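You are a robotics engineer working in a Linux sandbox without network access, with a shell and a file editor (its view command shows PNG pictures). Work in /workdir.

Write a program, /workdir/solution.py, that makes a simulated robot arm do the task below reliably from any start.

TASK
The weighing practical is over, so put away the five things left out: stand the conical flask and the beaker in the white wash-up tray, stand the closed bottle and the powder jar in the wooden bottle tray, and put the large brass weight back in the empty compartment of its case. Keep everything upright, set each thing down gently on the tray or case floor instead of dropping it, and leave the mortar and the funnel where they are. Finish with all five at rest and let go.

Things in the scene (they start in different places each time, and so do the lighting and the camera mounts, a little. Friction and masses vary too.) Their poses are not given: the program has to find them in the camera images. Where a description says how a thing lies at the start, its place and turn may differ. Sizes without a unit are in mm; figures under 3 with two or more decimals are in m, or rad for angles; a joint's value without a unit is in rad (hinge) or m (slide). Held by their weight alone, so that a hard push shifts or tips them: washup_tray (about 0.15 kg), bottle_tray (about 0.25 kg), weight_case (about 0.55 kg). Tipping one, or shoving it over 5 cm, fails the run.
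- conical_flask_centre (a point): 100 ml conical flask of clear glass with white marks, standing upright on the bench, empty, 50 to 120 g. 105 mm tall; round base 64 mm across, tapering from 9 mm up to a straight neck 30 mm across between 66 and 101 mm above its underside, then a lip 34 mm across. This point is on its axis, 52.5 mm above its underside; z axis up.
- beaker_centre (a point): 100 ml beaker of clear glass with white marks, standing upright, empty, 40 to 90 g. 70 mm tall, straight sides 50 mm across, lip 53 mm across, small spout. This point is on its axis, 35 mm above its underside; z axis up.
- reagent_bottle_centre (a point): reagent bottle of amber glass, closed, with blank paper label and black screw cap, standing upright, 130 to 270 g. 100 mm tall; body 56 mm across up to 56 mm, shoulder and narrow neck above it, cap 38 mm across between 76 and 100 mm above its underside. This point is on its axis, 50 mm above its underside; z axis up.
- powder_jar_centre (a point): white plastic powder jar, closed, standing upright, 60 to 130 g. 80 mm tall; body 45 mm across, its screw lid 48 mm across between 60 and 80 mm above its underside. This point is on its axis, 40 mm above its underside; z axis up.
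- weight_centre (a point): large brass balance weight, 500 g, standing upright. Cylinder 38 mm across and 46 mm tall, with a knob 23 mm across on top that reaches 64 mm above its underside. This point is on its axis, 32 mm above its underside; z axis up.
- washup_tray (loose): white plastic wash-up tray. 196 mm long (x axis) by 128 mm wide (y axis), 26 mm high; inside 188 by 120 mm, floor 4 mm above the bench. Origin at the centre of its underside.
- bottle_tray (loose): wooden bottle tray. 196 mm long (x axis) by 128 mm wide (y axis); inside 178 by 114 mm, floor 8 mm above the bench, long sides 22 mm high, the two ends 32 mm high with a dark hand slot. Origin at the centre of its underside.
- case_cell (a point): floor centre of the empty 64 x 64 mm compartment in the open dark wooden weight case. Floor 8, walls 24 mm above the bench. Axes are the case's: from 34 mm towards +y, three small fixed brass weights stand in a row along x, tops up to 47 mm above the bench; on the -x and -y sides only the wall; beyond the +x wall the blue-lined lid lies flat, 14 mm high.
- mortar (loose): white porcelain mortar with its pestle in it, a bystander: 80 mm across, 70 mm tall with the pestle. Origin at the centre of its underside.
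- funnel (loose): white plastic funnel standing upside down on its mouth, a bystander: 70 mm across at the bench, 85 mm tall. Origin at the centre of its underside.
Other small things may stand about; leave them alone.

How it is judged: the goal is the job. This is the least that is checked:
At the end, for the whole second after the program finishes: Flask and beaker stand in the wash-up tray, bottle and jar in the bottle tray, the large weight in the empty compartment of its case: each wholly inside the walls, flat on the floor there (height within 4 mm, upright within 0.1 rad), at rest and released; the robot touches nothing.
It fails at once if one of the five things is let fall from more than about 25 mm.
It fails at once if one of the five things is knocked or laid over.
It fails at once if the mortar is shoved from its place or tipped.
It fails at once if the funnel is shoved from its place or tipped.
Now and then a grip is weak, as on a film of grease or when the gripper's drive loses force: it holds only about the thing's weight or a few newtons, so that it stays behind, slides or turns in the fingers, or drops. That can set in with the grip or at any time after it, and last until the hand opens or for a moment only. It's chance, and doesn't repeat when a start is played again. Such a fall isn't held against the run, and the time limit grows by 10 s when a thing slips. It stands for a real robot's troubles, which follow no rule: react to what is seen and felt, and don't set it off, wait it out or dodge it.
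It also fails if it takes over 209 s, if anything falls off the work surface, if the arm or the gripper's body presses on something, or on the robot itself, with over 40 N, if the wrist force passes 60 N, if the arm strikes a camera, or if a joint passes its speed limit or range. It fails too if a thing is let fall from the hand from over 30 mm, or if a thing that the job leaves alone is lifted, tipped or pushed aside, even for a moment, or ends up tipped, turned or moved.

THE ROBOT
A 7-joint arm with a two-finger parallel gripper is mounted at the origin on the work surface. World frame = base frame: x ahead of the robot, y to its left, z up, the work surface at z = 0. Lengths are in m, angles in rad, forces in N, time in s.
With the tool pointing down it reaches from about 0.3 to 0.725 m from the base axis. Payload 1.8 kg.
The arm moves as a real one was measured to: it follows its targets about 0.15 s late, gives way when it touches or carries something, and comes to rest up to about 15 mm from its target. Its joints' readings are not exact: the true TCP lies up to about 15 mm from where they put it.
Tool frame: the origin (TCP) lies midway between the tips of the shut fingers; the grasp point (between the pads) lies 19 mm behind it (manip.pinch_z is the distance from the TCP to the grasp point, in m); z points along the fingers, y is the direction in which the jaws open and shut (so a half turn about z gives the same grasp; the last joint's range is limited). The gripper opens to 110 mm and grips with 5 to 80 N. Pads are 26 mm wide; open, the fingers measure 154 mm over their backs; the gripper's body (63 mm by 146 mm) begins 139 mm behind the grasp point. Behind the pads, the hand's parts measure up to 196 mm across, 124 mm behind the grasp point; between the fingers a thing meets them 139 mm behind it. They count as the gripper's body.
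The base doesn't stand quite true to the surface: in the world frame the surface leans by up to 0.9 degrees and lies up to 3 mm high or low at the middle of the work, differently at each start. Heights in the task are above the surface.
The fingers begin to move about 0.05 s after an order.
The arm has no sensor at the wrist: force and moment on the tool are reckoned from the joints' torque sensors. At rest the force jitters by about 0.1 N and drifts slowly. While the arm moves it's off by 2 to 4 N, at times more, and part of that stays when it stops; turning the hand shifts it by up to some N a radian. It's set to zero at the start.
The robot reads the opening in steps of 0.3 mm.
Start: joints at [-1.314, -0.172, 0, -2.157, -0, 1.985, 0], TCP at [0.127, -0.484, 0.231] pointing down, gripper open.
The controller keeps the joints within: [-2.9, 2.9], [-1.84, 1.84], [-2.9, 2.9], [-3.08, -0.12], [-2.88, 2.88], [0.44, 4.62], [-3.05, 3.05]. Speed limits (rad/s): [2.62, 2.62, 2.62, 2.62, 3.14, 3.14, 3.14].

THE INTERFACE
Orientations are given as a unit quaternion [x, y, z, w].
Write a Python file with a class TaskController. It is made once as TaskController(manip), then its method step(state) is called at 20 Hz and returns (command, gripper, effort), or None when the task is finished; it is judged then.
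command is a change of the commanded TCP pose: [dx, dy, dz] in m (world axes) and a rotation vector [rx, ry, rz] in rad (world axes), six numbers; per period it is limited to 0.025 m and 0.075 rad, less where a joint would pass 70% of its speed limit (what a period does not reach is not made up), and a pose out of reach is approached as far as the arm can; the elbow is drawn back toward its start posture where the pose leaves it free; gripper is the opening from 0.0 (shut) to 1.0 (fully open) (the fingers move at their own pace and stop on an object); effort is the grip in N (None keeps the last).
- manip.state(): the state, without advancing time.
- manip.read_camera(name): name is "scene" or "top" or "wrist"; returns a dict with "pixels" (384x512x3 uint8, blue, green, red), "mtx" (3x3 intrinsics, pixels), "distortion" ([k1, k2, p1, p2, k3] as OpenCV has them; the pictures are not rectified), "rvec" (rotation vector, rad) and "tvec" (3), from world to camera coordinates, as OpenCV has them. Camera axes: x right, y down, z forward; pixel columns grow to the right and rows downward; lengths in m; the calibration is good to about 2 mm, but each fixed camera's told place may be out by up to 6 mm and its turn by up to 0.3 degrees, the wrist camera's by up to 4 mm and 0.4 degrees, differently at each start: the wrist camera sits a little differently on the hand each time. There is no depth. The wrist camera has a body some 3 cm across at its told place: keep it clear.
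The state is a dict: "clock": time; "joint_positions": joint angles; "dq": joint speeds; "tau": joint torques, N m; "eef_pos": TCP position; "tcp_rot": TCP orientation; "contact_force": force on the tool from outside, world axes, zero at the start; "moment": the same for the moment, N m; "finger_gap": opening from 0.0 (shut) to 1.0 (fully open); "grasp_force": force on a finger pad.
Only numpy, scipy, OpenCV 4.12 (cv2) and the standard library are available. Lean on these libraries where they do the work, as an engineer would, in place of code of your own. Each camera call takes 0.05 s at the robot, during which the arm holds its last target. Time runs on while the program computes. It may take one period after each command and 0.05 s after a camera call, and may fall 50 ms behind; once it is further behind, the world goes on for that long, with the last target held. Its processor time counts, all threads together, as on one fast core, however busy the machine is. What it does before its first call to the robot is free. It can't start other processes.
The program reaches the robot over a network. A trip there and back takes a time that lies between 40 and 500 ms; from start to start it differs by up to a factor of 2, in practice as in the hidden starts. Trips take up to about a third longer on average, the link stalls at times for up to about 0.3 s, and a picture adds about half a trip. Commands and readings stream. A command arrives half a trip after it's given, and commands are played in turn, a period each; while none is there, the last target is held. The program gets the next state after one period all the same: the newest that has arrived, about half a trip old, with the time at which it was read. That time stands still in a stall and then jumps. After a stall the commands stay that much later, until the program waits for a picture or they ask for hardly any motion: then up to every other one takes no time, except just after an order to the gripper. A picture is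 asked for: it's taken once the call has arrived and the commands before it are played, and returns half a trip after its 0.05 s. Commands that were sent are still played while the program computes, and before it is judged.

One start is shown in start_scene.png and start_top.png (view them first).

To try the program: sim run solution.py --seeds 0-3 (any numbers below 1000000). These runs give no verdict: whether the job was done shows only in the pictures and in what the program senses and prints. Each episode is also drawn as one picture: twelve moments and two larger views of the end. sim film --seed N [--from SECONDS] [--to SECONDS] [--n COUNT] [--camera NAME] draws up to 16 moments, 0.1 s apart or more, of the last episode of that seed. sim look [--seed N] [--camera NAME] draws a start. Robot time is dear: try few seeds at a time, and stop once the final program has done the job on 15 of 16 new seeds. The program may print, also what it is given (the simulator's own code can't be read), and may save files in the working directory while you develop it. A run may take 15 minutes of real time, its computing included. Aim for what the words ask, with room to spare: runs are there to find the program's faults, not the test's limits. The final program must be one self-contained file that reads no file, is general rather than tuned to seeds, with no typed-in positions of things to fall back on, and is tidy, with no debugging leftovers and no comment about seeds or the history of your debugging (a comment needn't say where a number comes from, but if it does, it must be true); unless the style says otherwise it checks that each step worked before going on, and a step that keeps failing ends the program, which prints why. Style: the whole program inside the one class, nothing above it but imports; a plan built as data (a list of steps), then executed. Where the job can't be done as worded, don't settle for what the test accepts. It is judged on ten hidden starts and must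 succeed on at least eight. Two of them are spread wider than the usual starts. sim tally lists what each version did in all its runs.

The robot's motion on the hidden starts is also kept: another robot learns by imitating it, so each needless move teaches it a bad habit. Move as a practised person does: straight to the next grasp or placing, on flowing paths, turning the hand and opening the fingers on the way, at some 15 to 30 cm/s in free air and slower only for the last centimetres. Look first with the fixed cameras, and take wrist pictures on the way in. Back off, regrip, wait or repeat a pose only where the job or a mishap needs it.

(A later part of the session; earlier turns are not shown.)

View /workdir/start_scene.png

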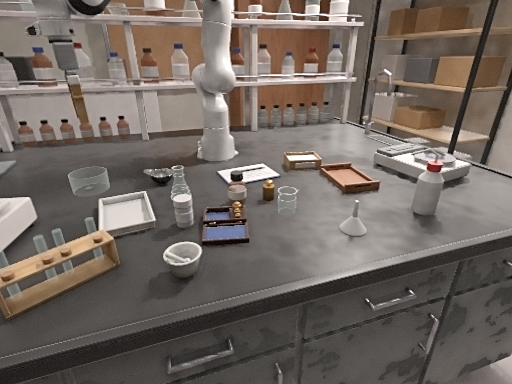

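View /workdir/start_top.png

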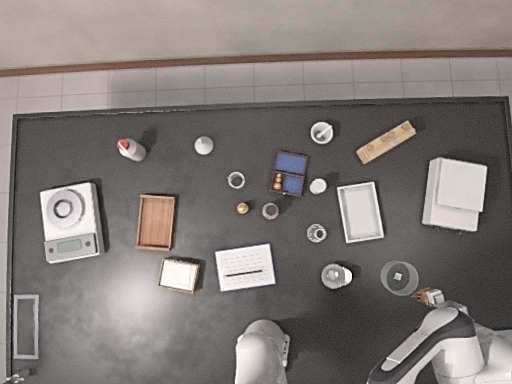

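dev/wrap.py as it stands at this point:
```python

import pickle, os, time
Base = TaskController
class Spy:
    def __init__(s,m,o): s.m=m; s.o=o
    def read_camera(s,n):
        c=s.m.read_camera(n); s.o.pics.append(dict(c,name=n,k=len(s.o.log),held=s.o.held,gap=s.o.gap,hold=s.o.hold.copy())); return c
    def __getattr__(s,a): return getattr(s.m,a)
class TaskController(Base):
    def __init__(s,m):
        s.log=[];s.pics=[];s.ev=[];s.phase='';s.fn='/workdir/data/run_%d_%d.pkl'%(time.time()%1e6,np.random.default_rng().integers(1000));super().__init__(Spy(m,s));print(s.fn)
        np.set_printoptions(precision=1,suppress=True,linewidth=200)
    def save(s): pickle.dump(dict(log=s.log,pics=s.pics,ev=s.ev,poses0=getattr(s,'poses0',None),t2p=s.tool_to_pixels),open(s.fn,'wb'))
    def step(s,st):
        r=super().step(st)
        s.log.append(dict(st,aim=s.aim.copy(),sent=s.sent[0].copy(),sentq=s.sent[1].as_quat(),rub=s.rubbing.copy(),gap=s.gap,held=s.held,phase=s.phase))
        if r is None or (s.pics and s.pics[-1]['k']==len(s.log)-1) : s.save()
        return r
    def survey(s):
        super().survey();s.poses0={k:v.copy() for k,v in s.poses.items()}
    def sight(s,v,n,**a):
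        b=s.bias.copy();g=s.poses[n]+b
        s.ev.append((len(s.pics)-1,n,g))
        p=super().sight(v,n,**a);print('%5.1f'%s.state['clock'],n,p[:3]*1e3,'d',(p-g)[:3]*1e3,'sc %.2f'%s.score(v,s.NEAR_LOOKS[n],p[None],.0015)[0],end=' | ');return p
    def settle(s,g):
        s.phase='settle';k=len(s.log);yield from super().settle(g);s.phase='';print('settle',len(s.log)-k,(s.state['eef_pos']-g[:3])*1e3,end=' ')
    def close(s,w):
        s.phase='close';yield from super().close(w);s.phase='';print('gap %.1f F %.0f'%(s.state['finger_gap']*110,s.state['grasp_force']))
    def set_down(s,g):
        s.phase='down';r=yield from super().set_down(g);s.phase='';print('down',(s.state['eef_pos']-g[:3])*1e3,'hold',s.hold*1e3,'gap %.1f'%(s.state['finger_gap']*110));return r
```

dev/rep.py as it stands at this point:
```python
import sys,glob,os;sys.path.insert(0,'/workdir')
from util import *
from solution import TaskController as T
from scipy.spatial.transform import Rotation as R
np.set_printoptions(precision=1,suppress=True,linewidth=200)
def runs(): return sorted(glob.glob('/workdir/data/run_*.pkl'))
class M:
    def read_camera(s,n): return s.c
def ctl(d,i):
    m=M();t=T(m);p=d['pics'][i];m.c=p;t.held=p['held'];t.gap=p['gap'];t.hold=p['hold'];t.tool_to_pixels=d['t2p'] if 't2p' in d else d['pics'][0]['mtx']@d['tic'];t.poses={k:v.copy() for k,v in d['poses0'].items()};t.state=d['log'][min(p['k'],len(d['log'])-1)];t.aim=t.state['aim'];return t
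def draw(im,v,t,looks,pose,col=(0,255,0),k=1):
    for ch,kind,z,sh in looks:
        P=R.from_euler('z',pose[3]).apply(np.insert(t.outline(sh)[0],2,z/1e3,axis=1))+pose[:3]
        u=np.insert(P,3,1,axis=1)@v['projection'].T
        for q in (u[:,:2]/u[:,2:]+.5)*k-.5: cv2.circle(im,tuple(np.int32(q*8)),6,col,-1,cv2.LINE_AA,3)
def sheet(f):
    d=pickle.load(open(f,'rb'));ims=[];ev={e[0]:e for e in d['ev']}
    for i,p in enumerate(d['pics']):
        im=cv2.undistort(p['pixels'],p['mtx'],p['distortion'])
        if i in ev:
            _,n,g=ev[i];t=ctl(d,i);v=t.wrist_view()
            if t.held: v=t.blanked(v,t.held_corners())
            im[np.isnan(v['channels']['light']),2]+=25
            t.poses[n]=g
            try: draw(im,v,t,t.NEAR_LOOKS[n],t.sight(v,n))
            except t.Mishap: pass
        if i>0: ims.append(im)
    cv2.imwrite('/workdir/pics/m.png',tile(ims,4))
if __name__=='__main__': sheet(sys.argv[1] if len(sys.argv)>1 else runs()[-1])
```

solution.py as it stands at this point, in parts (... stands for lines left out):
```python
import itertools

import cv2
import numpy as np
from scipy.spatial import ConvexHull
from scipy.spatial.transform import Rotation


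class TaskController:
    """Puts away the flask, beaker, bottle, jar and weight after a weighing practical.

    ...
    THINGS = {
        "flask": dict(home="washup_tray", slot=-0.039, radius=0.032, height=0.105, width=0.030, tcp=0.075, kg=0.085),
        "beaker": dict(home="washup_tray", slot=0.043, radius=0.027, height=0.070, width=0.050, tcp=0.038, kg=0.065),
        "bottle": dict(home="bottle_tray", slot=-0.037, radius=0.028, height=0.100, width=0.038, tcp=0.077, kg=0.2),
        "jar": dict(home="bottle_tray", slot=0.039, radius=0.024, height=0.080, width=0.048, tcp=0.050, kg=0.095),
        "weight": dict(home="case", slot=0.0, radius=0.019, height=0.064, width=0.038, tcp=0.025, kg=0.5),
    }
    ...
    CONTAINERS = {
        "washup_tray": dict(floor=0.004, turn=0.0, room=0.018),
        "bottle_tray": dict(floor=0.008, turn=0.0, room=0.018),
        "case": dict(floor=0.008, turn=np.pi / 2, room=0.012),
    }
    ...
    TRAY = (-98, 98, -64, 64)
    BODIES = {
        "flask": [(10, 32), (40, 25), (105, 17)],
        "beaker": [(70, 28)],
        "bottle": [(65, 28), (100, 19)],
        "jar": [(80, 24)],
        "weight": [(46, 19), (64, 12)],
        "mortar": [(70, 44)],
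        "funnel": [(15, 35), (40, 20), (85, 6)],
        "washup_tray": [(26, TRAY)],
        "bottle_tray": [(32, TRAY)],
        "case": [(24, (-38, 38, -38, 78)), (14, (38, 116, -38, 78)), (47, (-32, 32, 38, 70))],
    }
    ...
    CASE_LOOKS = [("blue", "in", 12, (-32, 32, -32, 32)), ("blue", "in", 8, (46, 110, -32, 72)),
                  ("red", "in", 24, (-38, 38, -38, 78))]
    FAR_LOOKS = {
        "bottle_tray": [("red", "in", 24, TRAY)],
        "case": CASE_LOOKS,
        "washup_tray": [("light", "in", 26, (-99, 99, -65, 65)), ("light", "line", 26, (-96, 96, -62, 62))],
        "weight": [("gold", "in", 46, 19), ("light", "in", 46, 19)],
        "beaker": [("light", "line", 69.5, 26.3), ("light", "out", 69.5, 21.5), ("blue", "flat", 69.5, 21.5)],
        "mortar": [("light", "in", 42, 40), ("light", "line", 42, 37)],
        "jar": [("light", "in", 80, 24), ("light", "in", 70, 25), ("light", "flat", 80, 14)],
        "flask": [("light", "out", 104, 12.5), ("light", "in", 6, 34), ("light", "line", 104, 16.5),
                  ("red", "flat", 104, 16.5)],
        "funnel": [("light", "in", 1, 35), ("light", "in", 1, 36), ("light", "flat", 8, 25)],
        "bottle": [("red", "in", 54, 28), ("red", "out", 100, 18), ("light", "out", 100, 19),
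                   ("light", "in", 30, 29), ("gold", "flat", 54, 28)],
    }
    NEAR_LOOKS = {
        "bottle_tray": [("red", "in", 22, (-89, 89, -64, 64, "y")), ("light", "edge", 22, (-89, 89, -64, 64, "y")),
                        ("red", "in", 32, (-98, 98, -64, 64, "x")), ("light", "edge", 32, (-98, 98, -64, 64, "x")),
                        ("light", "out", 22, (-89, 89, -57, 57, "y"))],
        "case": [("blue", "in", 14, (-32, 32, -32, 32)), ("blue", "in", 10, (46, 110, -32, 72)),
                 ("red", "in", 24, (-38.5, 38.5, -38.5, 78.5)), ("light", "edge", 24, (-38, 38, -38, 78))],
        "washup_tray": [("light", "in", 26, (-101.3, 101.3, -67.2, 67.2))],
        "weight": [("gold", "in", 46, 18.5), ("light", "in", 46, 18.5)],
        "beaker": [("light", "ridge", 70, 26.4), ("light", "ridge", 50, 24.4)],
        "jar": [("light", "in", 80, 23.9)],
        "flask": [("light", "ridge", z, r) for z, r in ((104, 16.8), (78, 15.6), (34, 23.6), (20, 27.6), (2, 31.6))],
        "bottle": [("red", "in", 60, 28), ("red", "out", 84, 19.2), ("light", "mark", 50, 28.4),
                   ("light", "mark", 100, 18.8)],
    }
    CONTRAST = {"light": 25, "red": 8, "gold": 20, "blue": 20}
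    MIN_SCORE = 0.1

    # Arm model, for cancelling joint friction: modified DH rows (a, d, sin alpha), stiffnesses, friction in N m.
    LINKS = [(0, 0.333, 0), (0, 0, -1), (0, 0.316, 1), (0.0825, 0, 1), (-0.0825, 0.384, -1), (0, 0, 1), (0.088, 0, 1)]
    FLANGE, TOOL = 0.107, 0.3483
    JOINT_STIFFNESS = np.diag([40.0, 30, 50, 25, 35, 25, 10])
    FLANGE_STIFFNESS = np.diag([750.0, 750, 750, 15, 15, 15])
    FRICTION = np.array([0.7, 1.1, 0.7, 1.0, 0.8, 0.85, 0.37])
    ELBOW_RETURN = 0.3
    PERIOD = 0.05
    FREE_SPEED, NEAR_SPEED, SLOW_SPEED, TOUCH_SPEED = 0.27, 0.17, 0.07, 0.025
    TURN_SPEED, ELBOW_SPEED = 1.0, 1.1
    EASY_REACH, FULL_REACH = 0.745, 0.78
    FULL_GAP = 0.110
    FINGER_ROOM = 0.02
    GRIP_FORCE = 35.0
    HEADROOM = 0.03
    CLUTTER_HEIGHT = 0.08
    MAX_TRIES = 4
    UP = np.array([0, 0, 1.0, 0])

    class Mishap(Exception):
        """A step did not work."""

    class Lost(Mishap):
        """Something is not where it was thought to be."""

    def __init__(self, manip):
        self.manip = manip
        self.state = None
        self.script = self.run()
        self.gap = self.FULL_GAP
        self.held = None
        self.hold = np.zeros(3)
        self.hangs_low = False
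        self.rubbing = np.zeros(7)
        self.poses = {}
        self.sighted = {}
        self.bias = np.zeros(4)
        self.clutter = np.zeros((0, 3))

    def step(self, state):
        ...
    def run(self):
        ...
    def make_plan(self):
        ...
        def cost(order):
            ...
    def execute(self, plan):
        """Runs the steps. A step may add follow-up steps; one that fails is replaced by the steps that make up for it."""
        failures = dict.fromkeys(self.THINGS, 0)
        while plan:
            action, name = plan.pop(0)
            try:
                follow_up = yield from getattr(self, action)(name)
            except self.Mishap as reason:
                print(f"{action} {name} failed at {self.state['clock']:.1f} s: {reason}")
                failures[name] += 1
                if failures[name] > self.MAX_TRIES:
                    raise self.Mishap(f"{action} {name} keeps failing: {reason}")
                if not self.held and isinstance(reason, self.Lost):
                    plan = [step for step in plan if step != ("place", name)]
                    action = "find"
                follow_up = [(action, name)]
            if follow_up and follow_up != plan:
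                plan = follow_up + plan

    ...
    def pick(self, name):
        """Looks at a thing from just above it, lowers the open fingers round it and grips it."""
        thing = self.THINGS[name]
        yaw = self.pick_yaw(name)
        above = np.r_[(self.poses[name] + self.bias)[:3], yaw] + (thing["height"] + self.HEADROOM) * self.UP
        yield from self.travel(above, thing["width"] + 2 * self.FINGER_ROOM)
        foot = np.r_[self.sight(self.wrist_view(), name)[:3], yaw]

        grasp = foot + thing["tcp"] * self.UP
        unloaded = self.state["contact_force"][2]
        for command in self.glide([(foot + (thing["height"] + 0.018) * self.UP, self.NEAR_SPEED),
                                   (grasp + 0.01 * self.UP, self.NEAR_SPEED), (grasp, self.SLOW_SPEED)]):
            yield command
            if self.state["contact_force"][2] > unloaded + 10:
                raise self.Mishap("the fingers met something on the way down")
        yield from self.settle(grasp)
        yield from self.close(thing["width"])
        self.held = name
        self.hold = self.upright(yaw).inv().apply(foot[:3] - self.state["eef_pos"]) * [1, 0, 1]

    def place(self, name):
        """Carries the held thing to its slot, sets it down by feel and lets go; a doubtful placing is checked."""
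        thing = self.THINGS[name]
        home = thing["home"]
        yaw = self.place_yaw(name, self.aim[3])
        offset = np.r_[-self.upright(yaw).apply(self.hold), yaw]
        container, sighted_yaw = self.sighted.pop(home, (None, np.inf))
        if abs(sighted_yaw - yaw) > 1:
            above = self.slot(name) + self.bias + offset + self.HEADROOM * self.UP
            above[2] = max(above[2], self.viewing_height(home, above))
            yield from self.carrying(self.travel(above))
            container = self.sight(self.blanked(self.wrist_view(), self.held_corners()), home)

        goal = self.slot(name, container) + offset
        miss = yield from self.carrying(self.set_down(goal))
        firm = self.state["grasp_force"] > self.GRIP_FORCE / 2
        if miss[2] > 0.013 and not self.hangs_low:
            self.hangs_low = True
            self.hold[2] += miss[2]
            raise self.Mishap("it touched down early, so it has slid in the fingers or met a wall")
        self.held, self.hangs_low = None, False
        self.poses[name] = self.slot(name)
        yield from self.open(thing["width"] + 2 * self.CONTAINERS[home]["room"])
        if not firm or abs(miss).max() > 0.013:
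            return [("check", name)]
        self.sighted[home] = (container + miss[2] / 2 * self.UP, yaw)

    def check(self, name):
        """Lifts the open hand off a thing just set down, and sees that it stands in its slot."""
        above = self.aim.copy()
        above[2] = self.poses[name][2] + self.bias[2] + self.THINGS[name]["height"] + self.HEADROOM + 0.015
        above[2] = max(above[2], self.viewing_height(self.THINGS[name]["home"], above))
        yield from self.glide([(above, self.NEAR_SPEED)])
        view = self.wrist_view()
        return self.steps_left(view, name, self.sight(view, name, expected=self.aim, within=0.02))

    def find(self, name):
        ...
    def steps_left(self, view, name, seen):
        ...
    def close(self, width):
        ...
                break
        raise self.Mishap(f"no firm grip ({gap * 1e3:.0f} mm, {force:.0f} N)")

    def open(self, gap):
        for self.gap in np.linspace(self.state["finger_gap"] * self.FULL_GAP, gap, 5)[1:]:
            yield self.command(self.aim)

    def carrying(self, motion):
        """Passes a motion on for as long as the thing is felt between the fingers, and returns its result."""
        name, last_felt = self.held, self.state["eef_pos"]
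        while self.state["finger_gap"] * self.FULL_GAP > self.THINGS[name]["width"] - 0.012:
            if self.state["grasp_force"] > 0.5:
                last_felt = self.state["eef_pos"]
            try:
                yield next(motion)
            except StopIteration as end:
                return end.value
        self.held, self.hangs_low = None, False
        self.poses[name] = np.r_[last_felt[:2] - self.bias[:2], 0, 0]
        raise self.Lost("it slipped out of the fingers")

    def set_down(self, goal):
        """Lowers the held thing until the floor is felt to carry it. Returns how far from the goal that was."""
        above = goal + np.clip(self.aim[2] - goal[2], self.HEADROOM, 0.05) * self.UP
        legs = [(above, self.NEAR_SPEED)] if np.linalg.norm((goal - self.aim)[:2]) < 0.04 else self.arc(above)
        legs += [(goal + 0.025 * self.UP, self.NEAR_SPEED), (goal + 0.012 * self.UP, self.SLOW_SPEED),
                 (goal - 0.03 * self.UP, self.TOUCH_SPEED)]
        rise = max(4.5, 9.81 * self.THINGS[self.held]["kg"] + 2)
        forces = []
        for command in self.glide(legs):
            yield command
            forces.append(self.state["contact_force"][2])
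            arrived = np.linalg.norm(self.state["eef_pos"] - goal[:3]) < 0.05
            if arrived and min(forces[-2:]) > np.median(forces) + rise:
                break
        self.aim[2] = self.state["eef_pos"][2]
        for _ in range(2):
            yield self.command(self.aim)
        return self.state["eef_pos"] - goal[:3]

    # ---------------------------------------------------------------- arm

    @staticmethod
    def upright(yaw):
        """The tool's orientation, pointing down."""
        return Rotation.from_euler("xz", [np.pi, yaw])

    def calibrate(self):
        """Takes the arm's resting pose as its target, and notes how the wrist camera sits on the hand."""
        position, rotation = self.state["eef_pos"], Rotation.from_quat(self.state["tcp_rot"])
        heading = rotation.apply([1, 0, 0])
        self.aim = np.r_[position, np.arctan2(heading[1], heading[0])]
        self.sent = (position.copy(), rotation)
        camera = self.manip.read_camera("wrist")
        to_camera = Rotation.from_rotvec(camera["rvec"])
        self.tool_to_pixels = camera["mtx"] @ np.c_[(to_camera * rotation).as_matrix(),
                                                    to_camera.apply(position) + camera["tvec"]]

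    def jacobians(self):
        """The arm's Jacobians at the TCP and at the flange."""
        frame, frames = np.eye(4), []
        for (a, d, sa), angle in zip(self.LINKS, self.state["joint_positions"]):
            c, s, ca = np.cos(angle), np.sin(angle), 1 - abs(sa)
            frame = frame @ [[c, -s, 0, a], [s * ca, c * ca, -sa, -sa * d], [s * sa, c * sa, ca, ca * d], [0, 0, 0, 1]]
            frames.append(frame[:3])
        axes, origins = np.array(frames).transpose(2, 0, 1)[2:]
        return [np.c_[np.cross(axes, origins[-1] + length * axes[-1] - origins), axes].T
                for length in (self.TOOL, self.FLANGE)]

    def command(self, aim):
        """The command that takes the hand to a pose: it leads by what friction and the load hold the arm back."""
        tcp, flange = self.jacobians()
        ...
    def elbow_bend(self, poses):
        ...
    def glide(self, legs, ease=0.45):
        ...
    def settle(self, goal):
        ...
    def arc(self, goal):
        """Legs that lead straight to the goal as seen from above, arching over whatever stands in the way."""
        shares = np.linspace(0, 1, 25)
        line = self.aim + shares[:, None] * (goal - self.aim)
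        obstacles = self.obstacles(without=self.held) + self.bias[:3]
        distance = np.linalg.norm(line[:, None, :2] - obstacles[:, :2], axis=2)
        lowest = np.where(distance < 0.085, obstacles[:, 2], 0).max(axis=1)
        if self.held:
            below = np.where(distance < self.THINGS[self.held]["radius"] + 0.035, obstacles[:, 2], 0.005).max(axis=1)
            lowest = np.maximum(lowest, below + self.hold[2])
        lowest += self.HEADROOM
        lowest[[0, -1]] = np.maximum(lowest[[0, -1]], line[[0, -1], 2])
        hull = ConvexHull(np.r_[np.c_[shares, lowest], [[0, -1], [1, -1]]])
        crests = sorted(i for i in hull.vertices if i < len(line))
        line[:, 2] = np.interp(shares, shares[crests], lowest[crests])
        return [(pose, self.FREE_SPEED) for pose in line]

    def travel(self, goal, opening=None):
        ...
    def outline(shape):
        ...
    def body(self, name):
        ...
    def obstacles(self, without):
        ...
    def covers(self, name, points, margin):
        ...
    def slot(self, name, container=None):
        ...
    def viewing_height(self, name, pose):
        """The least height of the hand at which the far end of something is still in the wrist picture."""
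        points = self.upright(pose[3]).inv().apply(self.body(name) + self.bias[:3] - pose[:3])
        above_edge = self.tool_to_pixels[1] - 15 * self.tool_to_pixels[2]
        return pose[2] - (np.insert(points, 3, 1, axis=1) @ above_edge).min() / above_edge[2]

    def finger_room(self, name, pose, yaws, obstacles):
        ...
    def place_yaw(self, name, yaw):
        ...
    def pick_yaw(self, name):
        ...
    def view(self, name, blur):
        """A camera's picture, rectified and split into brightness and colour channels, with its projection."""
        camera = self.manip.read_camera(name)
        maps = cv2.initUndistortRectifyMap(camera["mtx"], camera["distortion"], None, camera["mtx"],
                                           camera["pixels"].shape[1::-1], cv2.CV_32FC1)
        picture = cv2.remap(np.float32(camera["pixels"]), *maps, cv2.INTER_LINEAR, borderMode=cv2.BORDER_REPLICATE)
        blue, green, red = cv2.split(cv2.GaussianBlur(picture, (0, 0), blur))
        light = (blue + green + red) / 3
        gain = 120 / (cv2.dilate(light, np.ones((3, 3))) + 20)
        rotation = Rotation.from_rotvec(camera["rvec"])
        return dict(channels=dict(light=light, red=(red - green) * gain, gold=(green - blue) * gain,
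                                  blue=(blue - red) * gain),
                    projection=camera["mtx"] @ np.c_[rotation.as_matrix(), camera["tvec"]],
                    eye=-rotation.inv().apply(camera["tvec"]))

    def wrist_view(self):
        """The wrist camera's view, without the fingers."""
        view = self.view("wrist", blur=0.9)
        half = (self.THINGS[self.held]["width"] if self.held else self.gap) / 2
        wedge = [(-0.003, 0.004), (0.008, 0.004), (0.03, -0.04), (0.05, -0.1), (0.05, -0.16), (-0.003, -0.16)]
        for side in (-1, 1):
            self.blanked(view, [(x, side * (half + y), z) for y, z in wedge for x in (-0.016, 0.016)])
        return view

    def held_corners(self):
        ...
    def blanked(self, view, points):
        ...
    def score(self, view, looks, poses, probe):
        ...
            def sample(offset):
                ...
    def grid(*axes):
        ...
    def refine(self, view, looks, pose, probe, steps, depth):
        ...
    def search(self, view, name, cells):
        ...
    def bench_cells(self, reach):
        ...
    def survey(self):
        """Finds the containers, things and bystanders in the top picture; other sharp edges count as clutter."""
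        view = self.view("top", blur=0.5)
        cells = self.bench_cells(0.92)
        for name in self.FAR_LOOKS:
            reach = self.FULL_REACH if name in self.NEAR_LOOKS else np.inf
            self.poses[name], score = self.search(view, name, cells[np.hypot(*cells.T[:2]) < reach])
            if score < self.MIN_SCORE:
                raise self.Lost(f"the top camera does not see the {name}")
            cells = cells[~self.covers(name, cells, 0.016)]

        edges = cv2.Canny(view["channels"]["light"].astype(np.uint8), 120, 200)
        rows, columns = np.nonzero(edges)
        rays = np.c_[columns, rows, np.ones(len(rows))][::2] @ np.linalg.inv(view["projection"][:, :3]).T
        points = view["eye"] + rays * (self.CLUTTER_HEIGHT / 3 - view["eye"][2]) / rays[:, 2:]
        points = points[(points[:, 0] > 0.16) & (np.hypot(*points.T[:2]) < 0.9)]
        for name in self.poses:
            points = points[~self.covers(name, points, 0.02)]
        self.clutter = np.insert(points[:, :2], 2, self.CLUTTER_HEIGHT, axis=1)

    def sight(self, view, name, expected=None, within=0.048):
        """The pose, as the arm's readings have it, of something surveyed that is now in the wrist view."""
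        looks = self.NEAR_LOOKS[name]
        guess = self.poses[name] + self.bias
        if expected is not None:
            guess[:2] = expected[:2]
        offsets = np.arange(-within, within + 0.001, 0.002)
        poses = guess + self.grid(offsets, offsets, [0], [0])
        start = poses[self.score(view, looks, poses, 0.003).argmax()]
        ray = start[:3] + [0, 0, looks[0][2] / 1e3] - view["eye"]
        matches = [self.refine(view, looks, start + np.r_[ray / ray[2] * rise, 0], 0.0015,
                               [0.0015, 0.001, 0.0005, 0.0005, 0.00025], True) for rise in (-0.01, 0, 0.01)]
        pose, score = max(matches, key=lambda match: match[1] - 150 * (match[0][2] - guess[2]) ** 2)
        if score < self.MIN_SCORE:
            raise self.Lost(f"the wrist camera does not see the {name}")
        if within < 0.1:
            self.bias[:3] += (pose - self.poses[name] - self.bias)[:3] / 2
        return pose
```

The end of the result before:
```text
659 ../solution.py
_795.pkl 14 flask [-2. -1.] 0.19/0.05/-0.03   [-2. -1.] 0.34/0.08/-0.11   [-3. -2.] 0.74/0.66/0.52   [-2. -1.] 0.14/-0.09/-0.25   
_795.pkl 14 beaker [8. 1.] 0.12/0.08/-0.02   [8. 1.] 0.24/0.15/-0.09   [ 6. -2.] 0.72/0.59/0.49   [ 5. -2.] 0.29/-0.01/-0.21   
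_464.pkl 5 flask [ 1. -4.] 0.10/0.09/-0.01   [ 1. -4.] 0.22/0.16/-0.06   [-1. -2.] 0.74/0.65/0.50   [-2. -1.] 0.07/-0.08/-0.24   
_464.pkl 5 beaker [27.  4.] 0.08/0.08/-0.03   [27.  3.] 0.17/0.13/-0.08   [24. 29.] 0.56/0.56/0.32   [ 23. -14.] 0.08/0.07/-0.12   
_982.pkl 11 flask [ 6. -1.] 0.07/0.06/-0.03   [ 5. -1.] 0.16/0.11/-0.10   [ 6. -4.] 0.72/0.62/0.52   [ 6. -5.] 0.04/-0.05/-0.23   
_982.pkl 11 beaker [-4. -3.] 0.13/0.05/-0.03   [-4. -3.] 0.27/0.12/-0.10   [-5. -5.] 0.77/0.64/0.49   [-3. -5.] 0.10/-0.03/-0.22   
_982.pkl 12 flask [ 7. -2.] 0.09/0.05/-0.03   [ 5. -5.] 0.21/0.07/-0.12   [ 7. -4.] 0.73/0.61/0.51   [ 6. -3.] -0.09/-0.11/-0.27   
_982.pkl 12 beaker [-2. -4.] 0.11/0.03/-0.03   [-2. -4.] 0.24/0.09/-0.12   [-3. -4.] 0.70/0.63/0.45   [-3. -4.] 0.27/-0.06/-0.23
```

```bash
cd /workdir; python3 - <<'E'
s=open('solution.py').read()
def between(a,b,new):
    global s
    i=s.index(a);j=s.index(b,i) if b else len(s);s=s[:i]+new+s[j:]
def rep(a,b):
    global s
    assert s.count(a)==1,(a,s.count(a));s=s.replace(a,b)
rep('''    MIN_SCORE = 0.1
''','''    MIN_FAR_SCORE = 0.1
    USUAL_NEAR_SCORE = {"bottle_tray": 0.35, "case": 0.3, "washup_tray": 0.5, "weight": 0.57, "beaker": 0.5,
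                        "jar": 0.77, "flask": 0.38, "bottle": 0.43}
    FINGER_TIPS = np.array([[0.0105, -0.0588, 0, 1], [0.0105, 0.0588, 0, 1]])
''')
rep('''            if score < self.MIN_SCORE:
                raise self.Lost(f"the top''','''            if score < self.MIN_FAR_SCORE:
                raise self.Lost(f"the top''')
between("    def calibrate","    def jacobians",'''    def calibrate(self):
        """Takes the arm's resting pose as its target, and finds how the wrist camera sits from the open finger tips."""
        position, rotation = self.state["eef_pos"], Rotation.from_quat(self.state["tcp_rot"])
        heading = rotation.apply([1, 0, 0])
        self.aim = np.r_[position, np.arctan2(heading[1], heading[0])]
        self.sent = (position, rotation)

        view = self.view("wrist", blur=0.9)
        self.tool_to_pixels = view["projection"] @ np.r_[np.c_[rotation.as_matrix(), position], [[0, 0, 0, 1]]]
        finger = np.argwhere(view["channels"]["gold"] > 22)[:, ::-1]
        shifts = []
        for u, v, depth in self.FINGER_TIPS @ self.tool_to_pixels.T:
            near = finger[abs(finger - [u / depth, v / depth]).max(axis=1) < 20]
            if len(near):
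                shifts.append(near[near[:, 1] <= near[:, 1].min() + 1].mean(axis=0) * depth - [u, v + depth / 2])
        if len(shifts) == 2 and abs(shifts[0][1] - shifts[1][1]) < 6 * depth:
            self.mount_shift[:2, 3] = np.mean(shifts, axis=0)
        self.tool_to_pixels += self.mount_shift

''')
rep("        self.clutter = np.zeros((0, 3))\n","        self.clutter = np.zeros((0, 3))\n        self.mount_shift = np.zeros((3, 4))\n")
between("        rotation = Rotation.from_rotvec(camera[\"rvec\"])\n        return dict","    def wrist_view",'''        channels = dict(light=light, red=(red - green) * gain, gold=(green - blue) * gain, blue=(blue - red) * gain)
        projection = camera["mtx"] @ np.c_[cv2.Rodrigues(camera["rvec"])[0], camera["tvec"]]
        if name == "wrist":
            projection += self.mount_shift
        return dict(channels=channels, projection=projection, eye=-np.linalg.solve(projection[:, :3], projection[:, 3]))

''')
rep("self.tool_to_pixels[1] - 15 *","self.tool_to_pixels[1] - 35 *")
between("    def sight",None,'''    def sight(self, view, name, within=0.048):
        """The pose, as the arm's readings have it, of something expected within some distance in a wrist view."""
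        looks = self.NEAR_LOOKS[name]
        if looks[0][1] == "ridge" and self.covers("washup_tray", self.poses[name][None], 0)[0]:
            looks = [(channel, "mark", z, shape) for channel, _, z, shape in looks]  # glass is faint on white
        guess = self.poses[name] + self.bias
        offsets = np.arange(-within, within + 0.001, 0.002)
        poses = guess + self.grid(offsets, offsets, [0], [0])
        if name in self.THINGS:
            for other in self.poses.keys() - self.CONTAINERS.keys() - {name}:
                poses = poses[~self.covers(other, poses - self.bias, 0)]
        start = poses[self.score(view, looks, poses, 0.003).argmax()]
        ray = start[:3] + [0, 0, looks[0][2] / 1e3] - view["eye"]
        matches = [self.refine(view, looks, start + np.r_[ray / ray[2] * rise, 0], 0.0015,
                               [0.0015, 0.001, 0.0005, 0.0005, 0.00025], True) for rise in (-0.01, 0, 0.01)]
        pose, score = max(matches, key=lambda match: match[1] - 150 * (match[0][2] - guess[2]) ** 2)
        wide = within > 0.1
        if score < self.USUAL_NEAR_SCORE[name] * (0.65 if wide else 0.35):
            raise self.Lost(f"the wrist camera does not see the {name}")
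        if not wide:
            self.bias[:3] += (pose - guess)[:3] / 2
        return pose
''')
rep("self.sight(view, name, expected=self.aim, within=0.02)","self.sight(view, name, within=0.02)")
rep('''        self.poses[name] = self.slot(name)
''','''        self.bias[:3] = (container - self.poses[home])[:3]
        self.poses[name] = self.slot(name)
''')
# weak grip
rep('''    class Lost(Mishap):
        """Something is not where it was thought to be."""
''','''    class Lost(Mishap):
        """Something is not where it was thought to be."""

    class WeakGrip(Mishap):
        """The fingers have lost force on the held thing."""
''')
between("                if not self.held and isinstance","            if follow_up and",'''                if isinstance(reason, self.WeakGrip):
                    action = "rest"
                elif isinstance(reason, self.Lost) and not self.held:
                    plan = [step for step in plan if step != ("place", name)]
                    action = "find"
                follow_up = [(action, name)]
''')
rep('''    def check(self, name):''','''    def rest(self, name):
        """Stands a weakly held thing on the nearest free bit of bench, to take hold of it afresh."""
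        thing = self.THINGS[name]
        offset = np.r_[-self.upright(self.aim[3]).apply(self.hold), self.aim[3]]
        here = (self.aim - offset - self.bias) * [1, 1, 0, 0]
        offsets = np.arange(-0.2, 0.201, 0.01)
        spots = here + self.grid(offsets, offsets, [0], [0])
        spots = spots[(spots[:, 0] > 0.3) & (np.hypot(*spots.T[:2]) < self.EASY_REACH - 0.03)]
        for other in self.poses.keys() - {name}:
            spots = spots[~self.covers(other, spots, 0)]
        obstacles = self.obstacles(without=name)
        spots = spots[KDTree(obstacles[:, :2]).query(spots[:, :2])[0] > thing["radius"] + 0.035]
        spots = np.vstack([self.poses[name], spots])
        spot = spots[(np.linalg.norm(spots - here, axis=1) - 0.03 * (np.arange(len(spots)) == 0)).argmin()]
        yield from self.carrying(self.set_down(spot + self.bias + offset), wary=False)
        self.held, self.hangs_low = None, False
        self.poses[name] = spot
        yield from self.open(thing["width"] + 2 * self.FINGER_ROOM)
        return [("pick", name), ("place", name)]

    def check(self, name):''')
between("    def carrying","    def set_down",'''    def carrying(self, motion, wary=True):
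        """Passes a motion on for as long as the thing is felt between the fingers, and returns its result.

        If wary, a weakening grip stops the motion too, unless the thing is already over its container.
        """
        name, last_felt, forces = self.held, self.state["eef_pos"], [self.state["grasp_force"]]
        while self.state["finger_gap"] * self.FULL_GAP > self.THINGS[name]["width"] - 0.012:
            forces.append(self.state["grasp_force"])
            if forces[-1] > 0.5:
                last_felt = self.state["eef_pos"]
            weak = 0.5 < min(forces[-2:]) and max(forces[-2:]) < 0.7 * min(max(forces), self.GRIP_FORCE)
            if wary and weak and np.linalg.norm((self.slot(name) + self.bias - self.aim)[:2]) > 0.08:
                raise self.WeakGrip(f"the grip has weakened to {forces[-1]:.0f} N")
            try:
                yield next(motion)
            except StopIteration as end:
                return end.value
        self.held, self.hangs_low = None, False
        self.poses[name] = np.r_[last_felt[:2] - self.bias[:2], 0, 0]
        raise self.Lost("it slipped out of the fingers")

''')
rep("import ConvexHull","import ConvexHull, KDTree")
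rep('''        self.held = name
''','''        self.held = name
        self.poses[name] = np.r_[(foot - self.bias)[:3], 0]
''')
open('solution.py','w').write(s)
w=open('dev/wrap.py').read()
w=w.replace("t2p=s.tool_to_pixels","t2p=s.tool_to_pixels,ms=s.mount_shift").replace("super().survey();","print('mount',s.mount_shift[:2,3]/.396);super().survey();")
open('dev/wrap.py','w').write(w)
r=open('dev/rep.py').read()
r=r.replace(";t.poses={",";t.mount_shift=d.get('ms',t.mount_shift);t.poses={")
open('dev/rep.py','w').write(r)
E
sed -n 95,330p solution.py
cd dev; cat > false.py <<'E'
from rep import *
import collections
res=collections.defaultdict(list)
for f in runs()[4:]:
  d=pickle.load(open(f,'rb'))
  for i,p in enumerate(d['pics']):
    if i<2 or p['name']!='wrist' or p['held']: continue
    seen=[e[1] for e in d['ev'] if e[0]==i]
    for n in T.THINGS:
      t=ctl(d,i)
      if n in seen or min(np.linalg.norm(t.aim[:2]-q[:2]) for q in (t.poses[n],t.slot(n)))<.25: continue
      v=t.wrist_view();t.poses={'washup_tray':np.ones(4)*9,n:t.aim*[1,1,0,0]};t.USUAL_NEAR_SCORE={n:0}
      q=t.sight(v,n,within=.16);res[n].append(t.score(v,t.NEAR_LOOKS[n],q[None],.0015)[0]/T.USUAL_NEAR_SCORE[n])
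for k,v in res.items(): print(k,len(v),np.sort(v)[-8:]*100)
E
python3 false.py
```

```text
    TURN_SPEED, ELBOW_SPEED = 1.0, 1.1
    EASY_REACH, FULL_REACH = 0.745, 0.78
    FULL_GAP = 0.110
    FINGER_ROOM = 0.02
    GRIP_FORCE = 35.0
    HEADROOM = 0.03
    CLUTTER_HEIGHT = 0.08
    MAX_TRIES = 4
    UP = np.array([0, 0, 1.0, 0])

    class Mishap(Exception):
        """A step did not work."""

    class Lost(Mishap):
        """Something is not where it was thought to be."""

    class WeakGrip(Mishap):
        """The fingers have lost force on the held thing."""

    def __init__(self, manip):
        self.manip = manip
        self.state = None
        self.script = self.run()
        self.gap = self.FULL_GAP
        self.held = None
        self.hold = np.zeros(3)
        self.hangs_low = False
        self.rubbing = np.zeros(7)
        self.poses = {}
        self.sighted = {}
        self.bias = np.zeros(4)
        self.clutter = np.zeros((0, 3))
        self.mount_shift = np.zeros((3, 4))

    def step(self, state):
        self.state = state
        command = next(self.script, None)
        return None if command is None else (command, self.gap / self.FULL_GAP, self.GRIP_FORCE)

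    # ---------------------------------------------------------------- plan and execution

    def run(self):
        self.calibrate()
        try:
            self.survey()
            yield from self.execute(self.make_plan())
            print("All five things are put away.")
        except self.Mishap as reason:
            print(f"Giving up: {reason}")

    def make_plan(self):
        """The steps, in the order with the least empty travel that leaves the fingers room at each pick and place."""
        yaws = np.linspace(0, np.pi, 18, endpoint=False)
        at_pick, at_place = {}, {}
        for name, other in itertools.product(self.THINGS, self.poses):
            at_pick[name, other] = self.finger_room(name, self.poses[name], yaws, self.body(other))
            at_place[name, other] = self.finger_room(name, self.slot(name), [self.place_yaw(name, 0)], self.body(other))

        def cost(order):
            here, total = self.aim, 0.0
            for i, name in enumerate(order):
                standing = [other for other in self.poses if other not in order[:i + 1]]
                rooms = [np.min([at_pick[name, other] for other in standing], axis=0).max()]
                rooms += [at_place[name, other][0] for other in order[i + 1:]]
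                total += np.linalg.norm(self.poses[name][:2] - here[:2]) + 30 * max(0.0, 0.018 - min(rooms))
                here = self.slot(name)
            return total

        order = min(itertools.permutations(self.THINGS), key=cost)
        return [(action, name) for name in order for action in ("pick", "place")] + [("check", order[-1])]

    def execute(self, plan):
        """Runs the steps. A step may add follow-up steps; one that fails is replaced by the steps that make up for it."""
        failures = dict.fromkeys(self.THINGS, 0)
        while plan:
            action, name = plan.pop(0)
            try:
                follow_up = yield from getattr(self, action)(name)
            except self.Mishap as reason:
                print(f"{action} {name} failed at {self.state['clock']:.1f} s: {reason}")
                failures[name] += 1
                if failures[name] > self.MAX_TRIES:
                    raise self.Mishap(f"{action} {name} keeps failing: {reason}")
                if isinstance(reason, self.WeakGrip):
                    action = "rest"
                elif isinstance(reason, self.Lost) and not self.held:
                    plan = [step for step in plan if step != ("place", name)]
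                    action = "find"
                follow_up = [(action, name)]
            if follow_up and follow_up != plan:
                plan = follow_up + plan

    # ---------------------------------------------------------------- steps

    def pick(self, name):
        """Looks at a thing from just above it, lowers the open fingers round it and grips it."""
        thing = self.THINGS[name]
        yaw = self.pick_yaw(name)
        above = np.r_[(self.poses[name] + self.bias)[:3], yaw] + (thing["height"] + self.HEADROOM) * self.UP
        yield from self.travel(above, thing["width"] + 2 * self.FINGER_ROOM)
        foot = np.r_[self.sight(self.wrist_view(), name)[:3], yaw]

        grasp = foot + thing["tcp"] * self.UP
        unloaded = self.state["contact_force"][2]
        for command in self.glide([(foot + (thing["height"] + 0.018) * self.UP, self.NEAR_SPEED),
                                   (grasp + 0.01 * self.UP, self.NEAR_SPEED), (grasp, self.SLOW_SPEED)]):
            yield command
            if self.state["contact_force"][2] > unloaded + 10:
                raise self.Mishap("the fingers met something on the way down")
        yield from self.settle(grasp)
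        yield from self.close(thing["width"])
        self.held = name
        self.poses[name] = np.r_[(foot - self.bias)[:3], 0]
        self.hold = self.upright(yaw).inv().apply(foot[:3] - self.state["eef_pos"]) * [1, 0, 1]

    def place(self, name):
        """Carries the held thing to its slot, sets it down by feel and lets go; a doubtful placing is checked."""
        thing = self.THINGS[name]
        home = thing["home"]
        yaw = self.place_yaw(name, self.aim[3])
        offset = np.r_[-self.upright(yaw).apply(self.hold), yaw]
        container, sighted_yaw = self.sighted.pop(home, (None, np.inf))
        if abs(sighted_yaw - yaw) > 1:
            above = self.slot(name) + self.bias + offset + self.HEADROOM * self.UP
            above[2] = max(above[2], self.viewing_height(home, above))
            yield from self.carrying(self.travel(above))
            container = self.sight(self.blanked(self.wrist_view(), self.held_corners()), home)

        goal = self.slot(name, container) + offset
        miss = yield from self.carrying(self.set_down(goal))
        firm = self.state["grasp_force"] > self.GRIP_FORCE / 2
        if miss[2] > 0.013 and not self.hangs_low:
            self.hangs_low = True
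            self.hold[2] += miss[2]
            raise self.Mishap("it touched down early, so it has slid in the fingers or met a wall")
        self.held, self.hangs_low = None, False
        self.bias[:3] = (container - self.poses[home])[:3]
        self.poses[name] = self.slot(name)
        yield from self.open(thing["width"] + 2 * self.CONTAINERS[home]["room"])
        if not firm or abs(miss).max() > 0.013:
            return [("check", name)]
        self.sighted[home] = (container + miss[2] / 2 * self.UP, yaw)

    def rest(self, name):
        """Stands a weakly held thing on the nearest free bit of bench, to take hold of it afresh."""
        thing = self.THINGS[name]
        offset = np.r_[-self.upright(self.aim[3]).apply(self.hold), self.aim[3]]
        here = (self.aim - offset - self.bias) * [1, 1, 0, 0]
        offsets = np.arange(-0.2, 0.201, 0.01)
        spots = here + self.grid(offsets, offsets, [0], [0])
        spots = spots[(spots[:, 0] > 0.3) & (np.hypot(*spots.T[:2]) < self.EASY_REACH - 0.03)]
        for other in self.poses.keys() - {name}:
            spots = spots[~self.covers(other, spots, 0)]
        obstacles = self.obstacles(without=name)
        spots = spots[KDTree(obstacles[:, :2]).query(spots[:, :2])[0] > thing["radius"] + 0.035]
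        spots = np.vstack([self.poses[name], spots])
        spot = spots[(np.linalg.norm(spots - here, axis=1) - 0.03 * (np.arange(len(spots)) == 0)).argmin()]
        yield from self.carrying(self.set_down(spot + self.bias + offset), wary=False)
        self.held, self.hangs_low = None, False
        self.poses[name] = spot
        yield from self.open(thing["width"] + 2 * self.FINGER_ROOM)
        return [("pick", name), ("place", name)]

    def check(self, name):
        """Lifts the open hand off a thing just set down, and sees that it stands in its slot."""
        above = self.aim.copy()
        above[2] = self.poses[name][2] + self.bias[2] + self.THINGS[name]["height"] + self.HEADROOM + 0.015
        above[2] = max(above[2], self.viewing_height(self.THINGS[name]["home"], above))
        yield from self.glide([(above, self.NEAR_SPEED)])
        view = self.wrist_view()
        return self.steps_left(view, name, self.sight(view, name, within=0.02))

    def find(self, name):
        """Looks for a lost thing around where it was last known to be; failing that, asks the top camera."""
        above = np.r_[(self.poses[name] + self.bias)[:2], 0.2, self.aim[3]]
        above[:2] -= self.upright(above[3]).apply([0.03, 0, 0])[:2]
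        above[:2] *= np.clip(np.hypot(*above[:2]), 0.33, 0.7) / np.hypot(*above[:2])
        bearing = np.arctan2(above[1], above[0])
        above[3] = np.clip(above[3], bearing - 2.2, bearing + 2.2)
        yield from self.travel(above, self.FULL_GAP)
        view = self.wrist_view()
        try:
            seen = self.sight(view, name, within=0.16)
        except self.Lost:
            cells = self.bench_cells(self.FULL_REACH)
            for other in self.poses.keys() - self.CONTAINERS.keys():
                cells = cells[~self.covers(other, cells, 0.02)]
            self.poses[name], _ = self.search(self.view("top", blur=0.5), name, cells)
            raise
        return self.steps_left(view, name, seen)

    def steps_left(self, view, name, seen):
        """Nothing if a thing seen in a wrist view stands well in its slot, or else the steps to put it there."""
        home = self.THINGS[name]["home"]
        self.poses[name] = seen - self.bias
        if self.covers(home, self.poses[name][None], 0.02)[0]:
            slot = self.slot(name, self.sight(view, home))
            if np.linalg.norm((seen - slot)[:2]) < self.CONTAINERS[home]["room"]:
                return []
        return [("pick", name), ("place", name)]

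    # ---------------------------------------------------------------- hand

    def close(self, width):
        """Shuts the fingers gently and checks for a firm grip of the right width; a weak one is renewed once."""
        for _ in range(2):
            for self.gap in np.arange(self.gap - 0.007, width - 0.012, -0.007):
                yield self.command(self.aim)
            self.gap = 0.0
            for _ in range(22):
                yield self.command(self.aim)
                if self.state["grasp_force"] > 0.6 * self.GRIP_FORCE:
                    break
            gap, force = self.state["finger_gap"] * self.FULL_GAP, self.state["grasp_force"]
            fits = abs(gap - width) < 0.008
            if fits and force > 0.6 * self.GRIP_FORCE:
                return
            yield from self.open(width + 2 * self.FINGER_ROOM)
            if not fits:
                break
        raise self.Mishap(f"no firm grip ({gap * 1e3:.0f} mm, {force:.0f} N)")

    def open(self, gap):
        for self.gap in np.linspace(self.state["finger_gap"] * self.FULL_GAP, gap, 5)[1:]:
            yield self.command(self.aim)

    def carrying(self, motion, wary=True):
        """Passes a motion on for as long as the thing is felt between the fingers, and returns its result.

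        If wary, a weakening grip stops the motion too, unless the thing is already over its container.
        """
        name, last_felt, forces = self.held, self.state["eef_pos"], [self.state["grasp_force"]]
        while self.state["finger_gap"] * self.FULL_GAP > self.THINGS[name]["width"] - 0.012:
            forces.append(self.state["grasp_force"])
            if forces[-1] > 0.5:
                last_felt = self.state["eef_pos"]
flask 9 [ 4.   5.7  5.9  6.3  6.7 10.9 17.6 20.2]
beaker 10 [15.8 18.5 21.5 22.8 39.7 42.9 56.6 65.5]
bottle 13 [63.2 67.8 67.8 69.7 72.6 78.7 79.2 88.5]
jar 11 [42.  61.9 66.7 69.9 72.7 76.3 76.9 99.4]
weight 8 [29.5 29.7 31.7 33.6 35.  38.1 38.1 38.4]
```

```bash
cd /workdir; python3 - <<'E'
s=open('solution.py').read()
def between(a,b,new):
    global s
    i=s.index(a);j=s.index(b,i) if b else len(s);s=s[:i]+new+s[j:]
def rep(a,b,n=1):
    global s
    assert s.count(a)==n,(a,s.count(a));s=s.replace(a,b)
rep("0.0105","0.0102",2);rep("[u, v + depth / 2]","[u, v]")
rep("    GRIP_FORCE = 35.0\n","    GRIP_FORCE, FIRM_FORCE = 35.0, 25.0\n")
rep("0.6 * self.GRIP_FORCE","self.FIRM_FORCE",2);rep("self.GRIP_FORCE / 2","self.FIRM_FORCE");rep("range(22)","range(28)")
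rep("        self.hangs_low = False\n        self.rubbing","        self.sag = 0.0\n        self.rubbing")
rep('''not self.hangs_low:
            self.hangs_low = True
            self.hold[2] += miss[2]
''','''not self.sag:
            self.sag = miss[2]
''')
rep("self.held, self.hangs_low = None, False","self.held = None",3)
rep("        self.held = name\n","        self.held, self.sag = name, 0.0\n")
rep("offset + self.HEADROOM * self.UP\n","offset + (self.sag + self.HEADROOM) * self.UP\n")
rep("below + self.hold[2])","below + self.hold[2] + self.sag)")
between("        above = goal + np.clip","        rise = max",'''        first = goal + self.sag * self.UP
        above = first + np.clip(self.aim[2] - first[2], self.HEADROOM, 0.05) * self.UP
        legs = [(above, self.NEAR_SPEED)] if np.linalg.norm((goal - self.aim)[:2]) < 0.04 else self.arc(above)
        legs += [(first + 0.025 * self.UP, self.NEAR_SPEED), (first + 0.012 * self.UP, self.SLOW_SPEED),
                 (goal - 0.027 * self.UP, self.TOUCH_SPEED)]
''')
rep('self.state["eef_pos"] - goal[:3]) < 0.05','self.state["eef_pos"] - first[:3]) < 0.05')
between('        name, last_felt, forces','            try:\n                yield next','''        name, last_felt, weak = self.held, self.state["eef_pos"], 0
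        while self.state["finger_gap"] * self.FULL_GAP > self.THINGS[name]["width"] - 0.012:
            force = self.state["grasp_force"]
            if force > 0.5:
                last_felt = self.state["eef_pos"]
            weak = weak + 1 if 0.5 < force < self.FIRM_FORCE else 0
            if wary and weak >= 2 and np.linalg.norm((self.slot(name) + self.bias - self.aim)[:2]) > 0.08:
                raise self.WeakGrip(f"the grip has weakened to {force:.0f} N")
''')
rep("(0.65 if wide","(0.72 if wide");rep("poses - self.bias, 0)]","poses - self.bias, 0.008)]")
open('solution.py','w').write(s)
E
cat > dev/fault.py <<'E'

Logged=TaskController
class TaskController(Logged):
    """fakes a weak force reading once per thing, at different moments of the carry"""
    def __init__(s,m): super().__init__(m); s.n={}
    def step(s,st):
        if s.held:
            k=s.n[s.held]=s.n.get(s.held,0)+1
            t0={'flask':4,'bottle':20,'weight':16}.get(s.held,-99)
            if t0<=k<t0+4: st=dict(st,grasp_force=8.0)
        return super().step(st)
E
cat solution.py dev/wrap.py dev/fault.py > dev/faulty.py; sim run dev/faulty.py --seeds 9-10
```

```text
seed 9: ran (72.38 s, 0.67 s of it while the program computed)
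  peaks (forces smoothed over 0.04 s; joint_speed as a share of its limit): {'wrist_N': 17.26, 'joint_speed': 0.45}
  printed:
    /workdir/data/run_223681_714.pkl
    mount [-0.1  0.2]
      3.6 bottle [ 430.2 -122.8    4. ] d [ -1.8 -14.8   4. ] sc 0.42 | settle 4 [-3.9 -1.5  0.1] gap 34.9 F 31
    place bottle failed at 6.9 s: the grip has weakened to 8 N
    down [-1.1 -1.7  0.2] hold [-0.1 -0.  73.5] gap 34.9
      9.9 bottle [546.5 -43.5   1. ] d [-0.8 -4.2 -1. ] sc 0.42 | settle 2 [-4.  -1.7  4.3] gap 34.9 F 35
     13.4 bottle_tray [717.8  16.9  -0.5] d [ 4.1 -7.6 -2. ] sc 0.46 | down [-1.7 -0.4  0.1] hold [-0.1 -0.  72.8] gap 34.9
     17.7 jar [641.5 200.1  -4.5] d [-4.4  5.2 -4. ] sc 0.79 | settle 4 [-3.4 -2.5 -1.2] gap 44.8 F 35
    down [-2.3 -3.4 -3.8] hold [ 0.4 -0.  46.5] gap 44.8
     25.7 beaker [454.4  11.    0.6] d [-4.4  6.1  1. ] sc 0.48 | settle 3 [-4.3  0.2  4.9] gap 47.9 F 36
     30.3 washup_tray [ 475.3 -458.9    8.1] d [-6.3 -2.8  8. ] sc 0.50 | down [-0.9  1.2 -4.8] hold [ 1.2  0.  33.8] gap 47.9
     34.5 weight [ 458.6 -199.7    3.1] d [ 3.3  3.2 -5. ] sc 0.54 | settle 3 [-3.6  1.3  4.5] gap 34.9 F 35
    place weight failed at 37.1 s: the grip has weakened to 16 N
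    rest weight failed at 37.8 s: it slipped out of the fingers
     39.0 weight [ 461.8 -205.2    0.6] d [ 0.4 -6.  -5. ] sc 0.52 |  40.6 weight [ 461.8 -203.1    1.6] d [-0.  2.  1.] sc 0.55 | settle 4 [-3.8  1.2 -0.1] gap 33.8 F 35
     45.4 case [506.7 303.3   0.1] d [ 7.8  7.6 -6. ] sc 0.37 | down [-0.9 -2.9 -1.9] hold [ 0.2  0.  20.7] gap 33.8
     49.7 flask [388.9 237.6   1.1] d [-1.9  1.3  1. ] sc 0.36 | settle 4 [-2.2 -3.8  1.3] gap 26.2 F 35
    place flask failed at 52.2 s: the grip has weakened to 8 N
    down [ 0.5 -2.1 -0.3] hold [ 1.5 -0.  71.3] gap 26.2
     55.0 flask [393.2 233.6   0.1] d [ 4.3 -4.  -1. ] sc 0.33 | settle 3 [-2.4 -3.3 -0.1] gap 26.5 F 35
    place flask failed at 57.4 s: the grip has weakened to 19 N
    down [  1.3  -2.1 -10.1] hold [ 1.  -0.  70.9] gap 27.6
     60.7 flask [395.2 227.9   1.1] d [ 2.  -5.8  1. ] sc 0.37 | settle 4 [-2.1 -3.6 -1.2] gap 26.2 F 35
     66.2 washup_tray [ 473.7 -460.6    5.6] d [-13.3  -7.7   5. ] sc 0.54 | down [ 0.6  0.9 -0.7] hold [ 0.8 -0.  71.1] gap 26.2
     70.3 flask [ 435.5 -474.1    4.6] d [-0.  -5.4 -5. ] sc 0.05 |  70.3 washup_tray [ 472.7 -460.3    7.1] d [-1.  3.  4.] sc 0.73 | All five things are put away.
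seed 10: ran (56.2 s, 0.57 s of it while the program computed)
  peaks (forces smoothed over 0.04 s; joint_speed as a share of its limit): {'wrist_N': 18.81, 'joint_speed': 0.34}
  printed:
    /workdir/data/run_223681_934.pkl
    mount [-3.5  0.9]
      3.9 bottle [433.1  67.2  -2. ] d [ 5.1 -4.8 -2. ] sc 0.40 | settle 6 [-1.5 -3.2  4.7] gap 34.9 F 31
    place bottle failed at 7.3 s: the grip has weakened to 8 N
    down [ 1.6 -0.7 -2.2] hold [-0.8 -0.  76.4] gap 34.9
     10.6 bottle [ 403.8 -108.5    1. ] d [ 4.3 -2.7  2. ] sc 0.42 | settle 1 [-3.6  0.6  6.9] gap 34.9 F 35
     13.9 bottle_tray [ 412.4 -290.3    0. ] d [-13.2 -11.5  -0. ] sc 0.46 | down [0.7 0.4 0.2] hold [ 0.3 -0.  72.5] gap 34.9
     18.2 jar [ 647.8 -209.6   -4. ] d [ 8.4  4.6 -4. ] sc 0.78 | settle 1 [-3.3  1.3  2.8] gap 44.8 F 35
    down [-0.8  0.1 -3. ] hold [ 0.3 -0.  46.1] gap 44.8
     25.2 beaker [492.4 -88.9   2.1] d [12.   6.4  2. ] sc 0.54 | settle 1 [-3.7  0.   3.4] gap 47.3 F 35
     29.9 washup_tray [431.  468.4   4.1] d [12.5  6.5  3. ] sc 0.55 | down [-0.4 -3.4  1.3] hold [ 0.8 -0.  36.9] gap 47.3
     33.9 weight [489.8 155.5  -0.9] d [-5.1  0.  -5. ] sc 0.58 | settle 3 [-3.2 -3.  -2.2] gap 35.2 F 35
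     37.3 case [666.   63.4   3.6] d [-3.3 -0.   2. ] sc 0.27 | down [-3.5 -1.9 -6.2] hold [-0.6 -0.  22.1] gap 35.2
     41.5 flask [667.3 243.9   0.6] d [ 2.3 -0.5 -3. ] sc 0.41 | settle 2 [-3.7 -1.7 -2.5] gap 28.2 F 34
    place flask failed at 43.7 s: the grip has weakened to 8 N
    down [-2.2 -3.3 -0.4] hold [-0.9 -0.  70.8] gap 28.2
     46.6 flask [665.3 240.4   0.6] d [-2.  -3.5 -0. ] sc 0.43 | settle 3 [-2.9 -2.6 -2.9] gap 27.6 F 35
     50.6 washup_tray [432.8 470.3   7.1] d [7.6 3.9 5. ] sc 0.59 | down [ 0.2 -4.4 -2.9] hold [ 0.  -0.  71.3] gap 27.6
     54.5 flask [397.1 469.4  16.1] d [ 3.2 -4.6  5. ] sc -0.01 |  54.5 washup_tray [433.  470.    6.6] d [-1.3  1.9 -3. ] sc 0.74 | All five things are put away.
seed 9 drawn, picture: /workdir/pics/film_42_9.png
seed 10 drawn, picture: /workdir/pics/film_42_10.png
2 run
```

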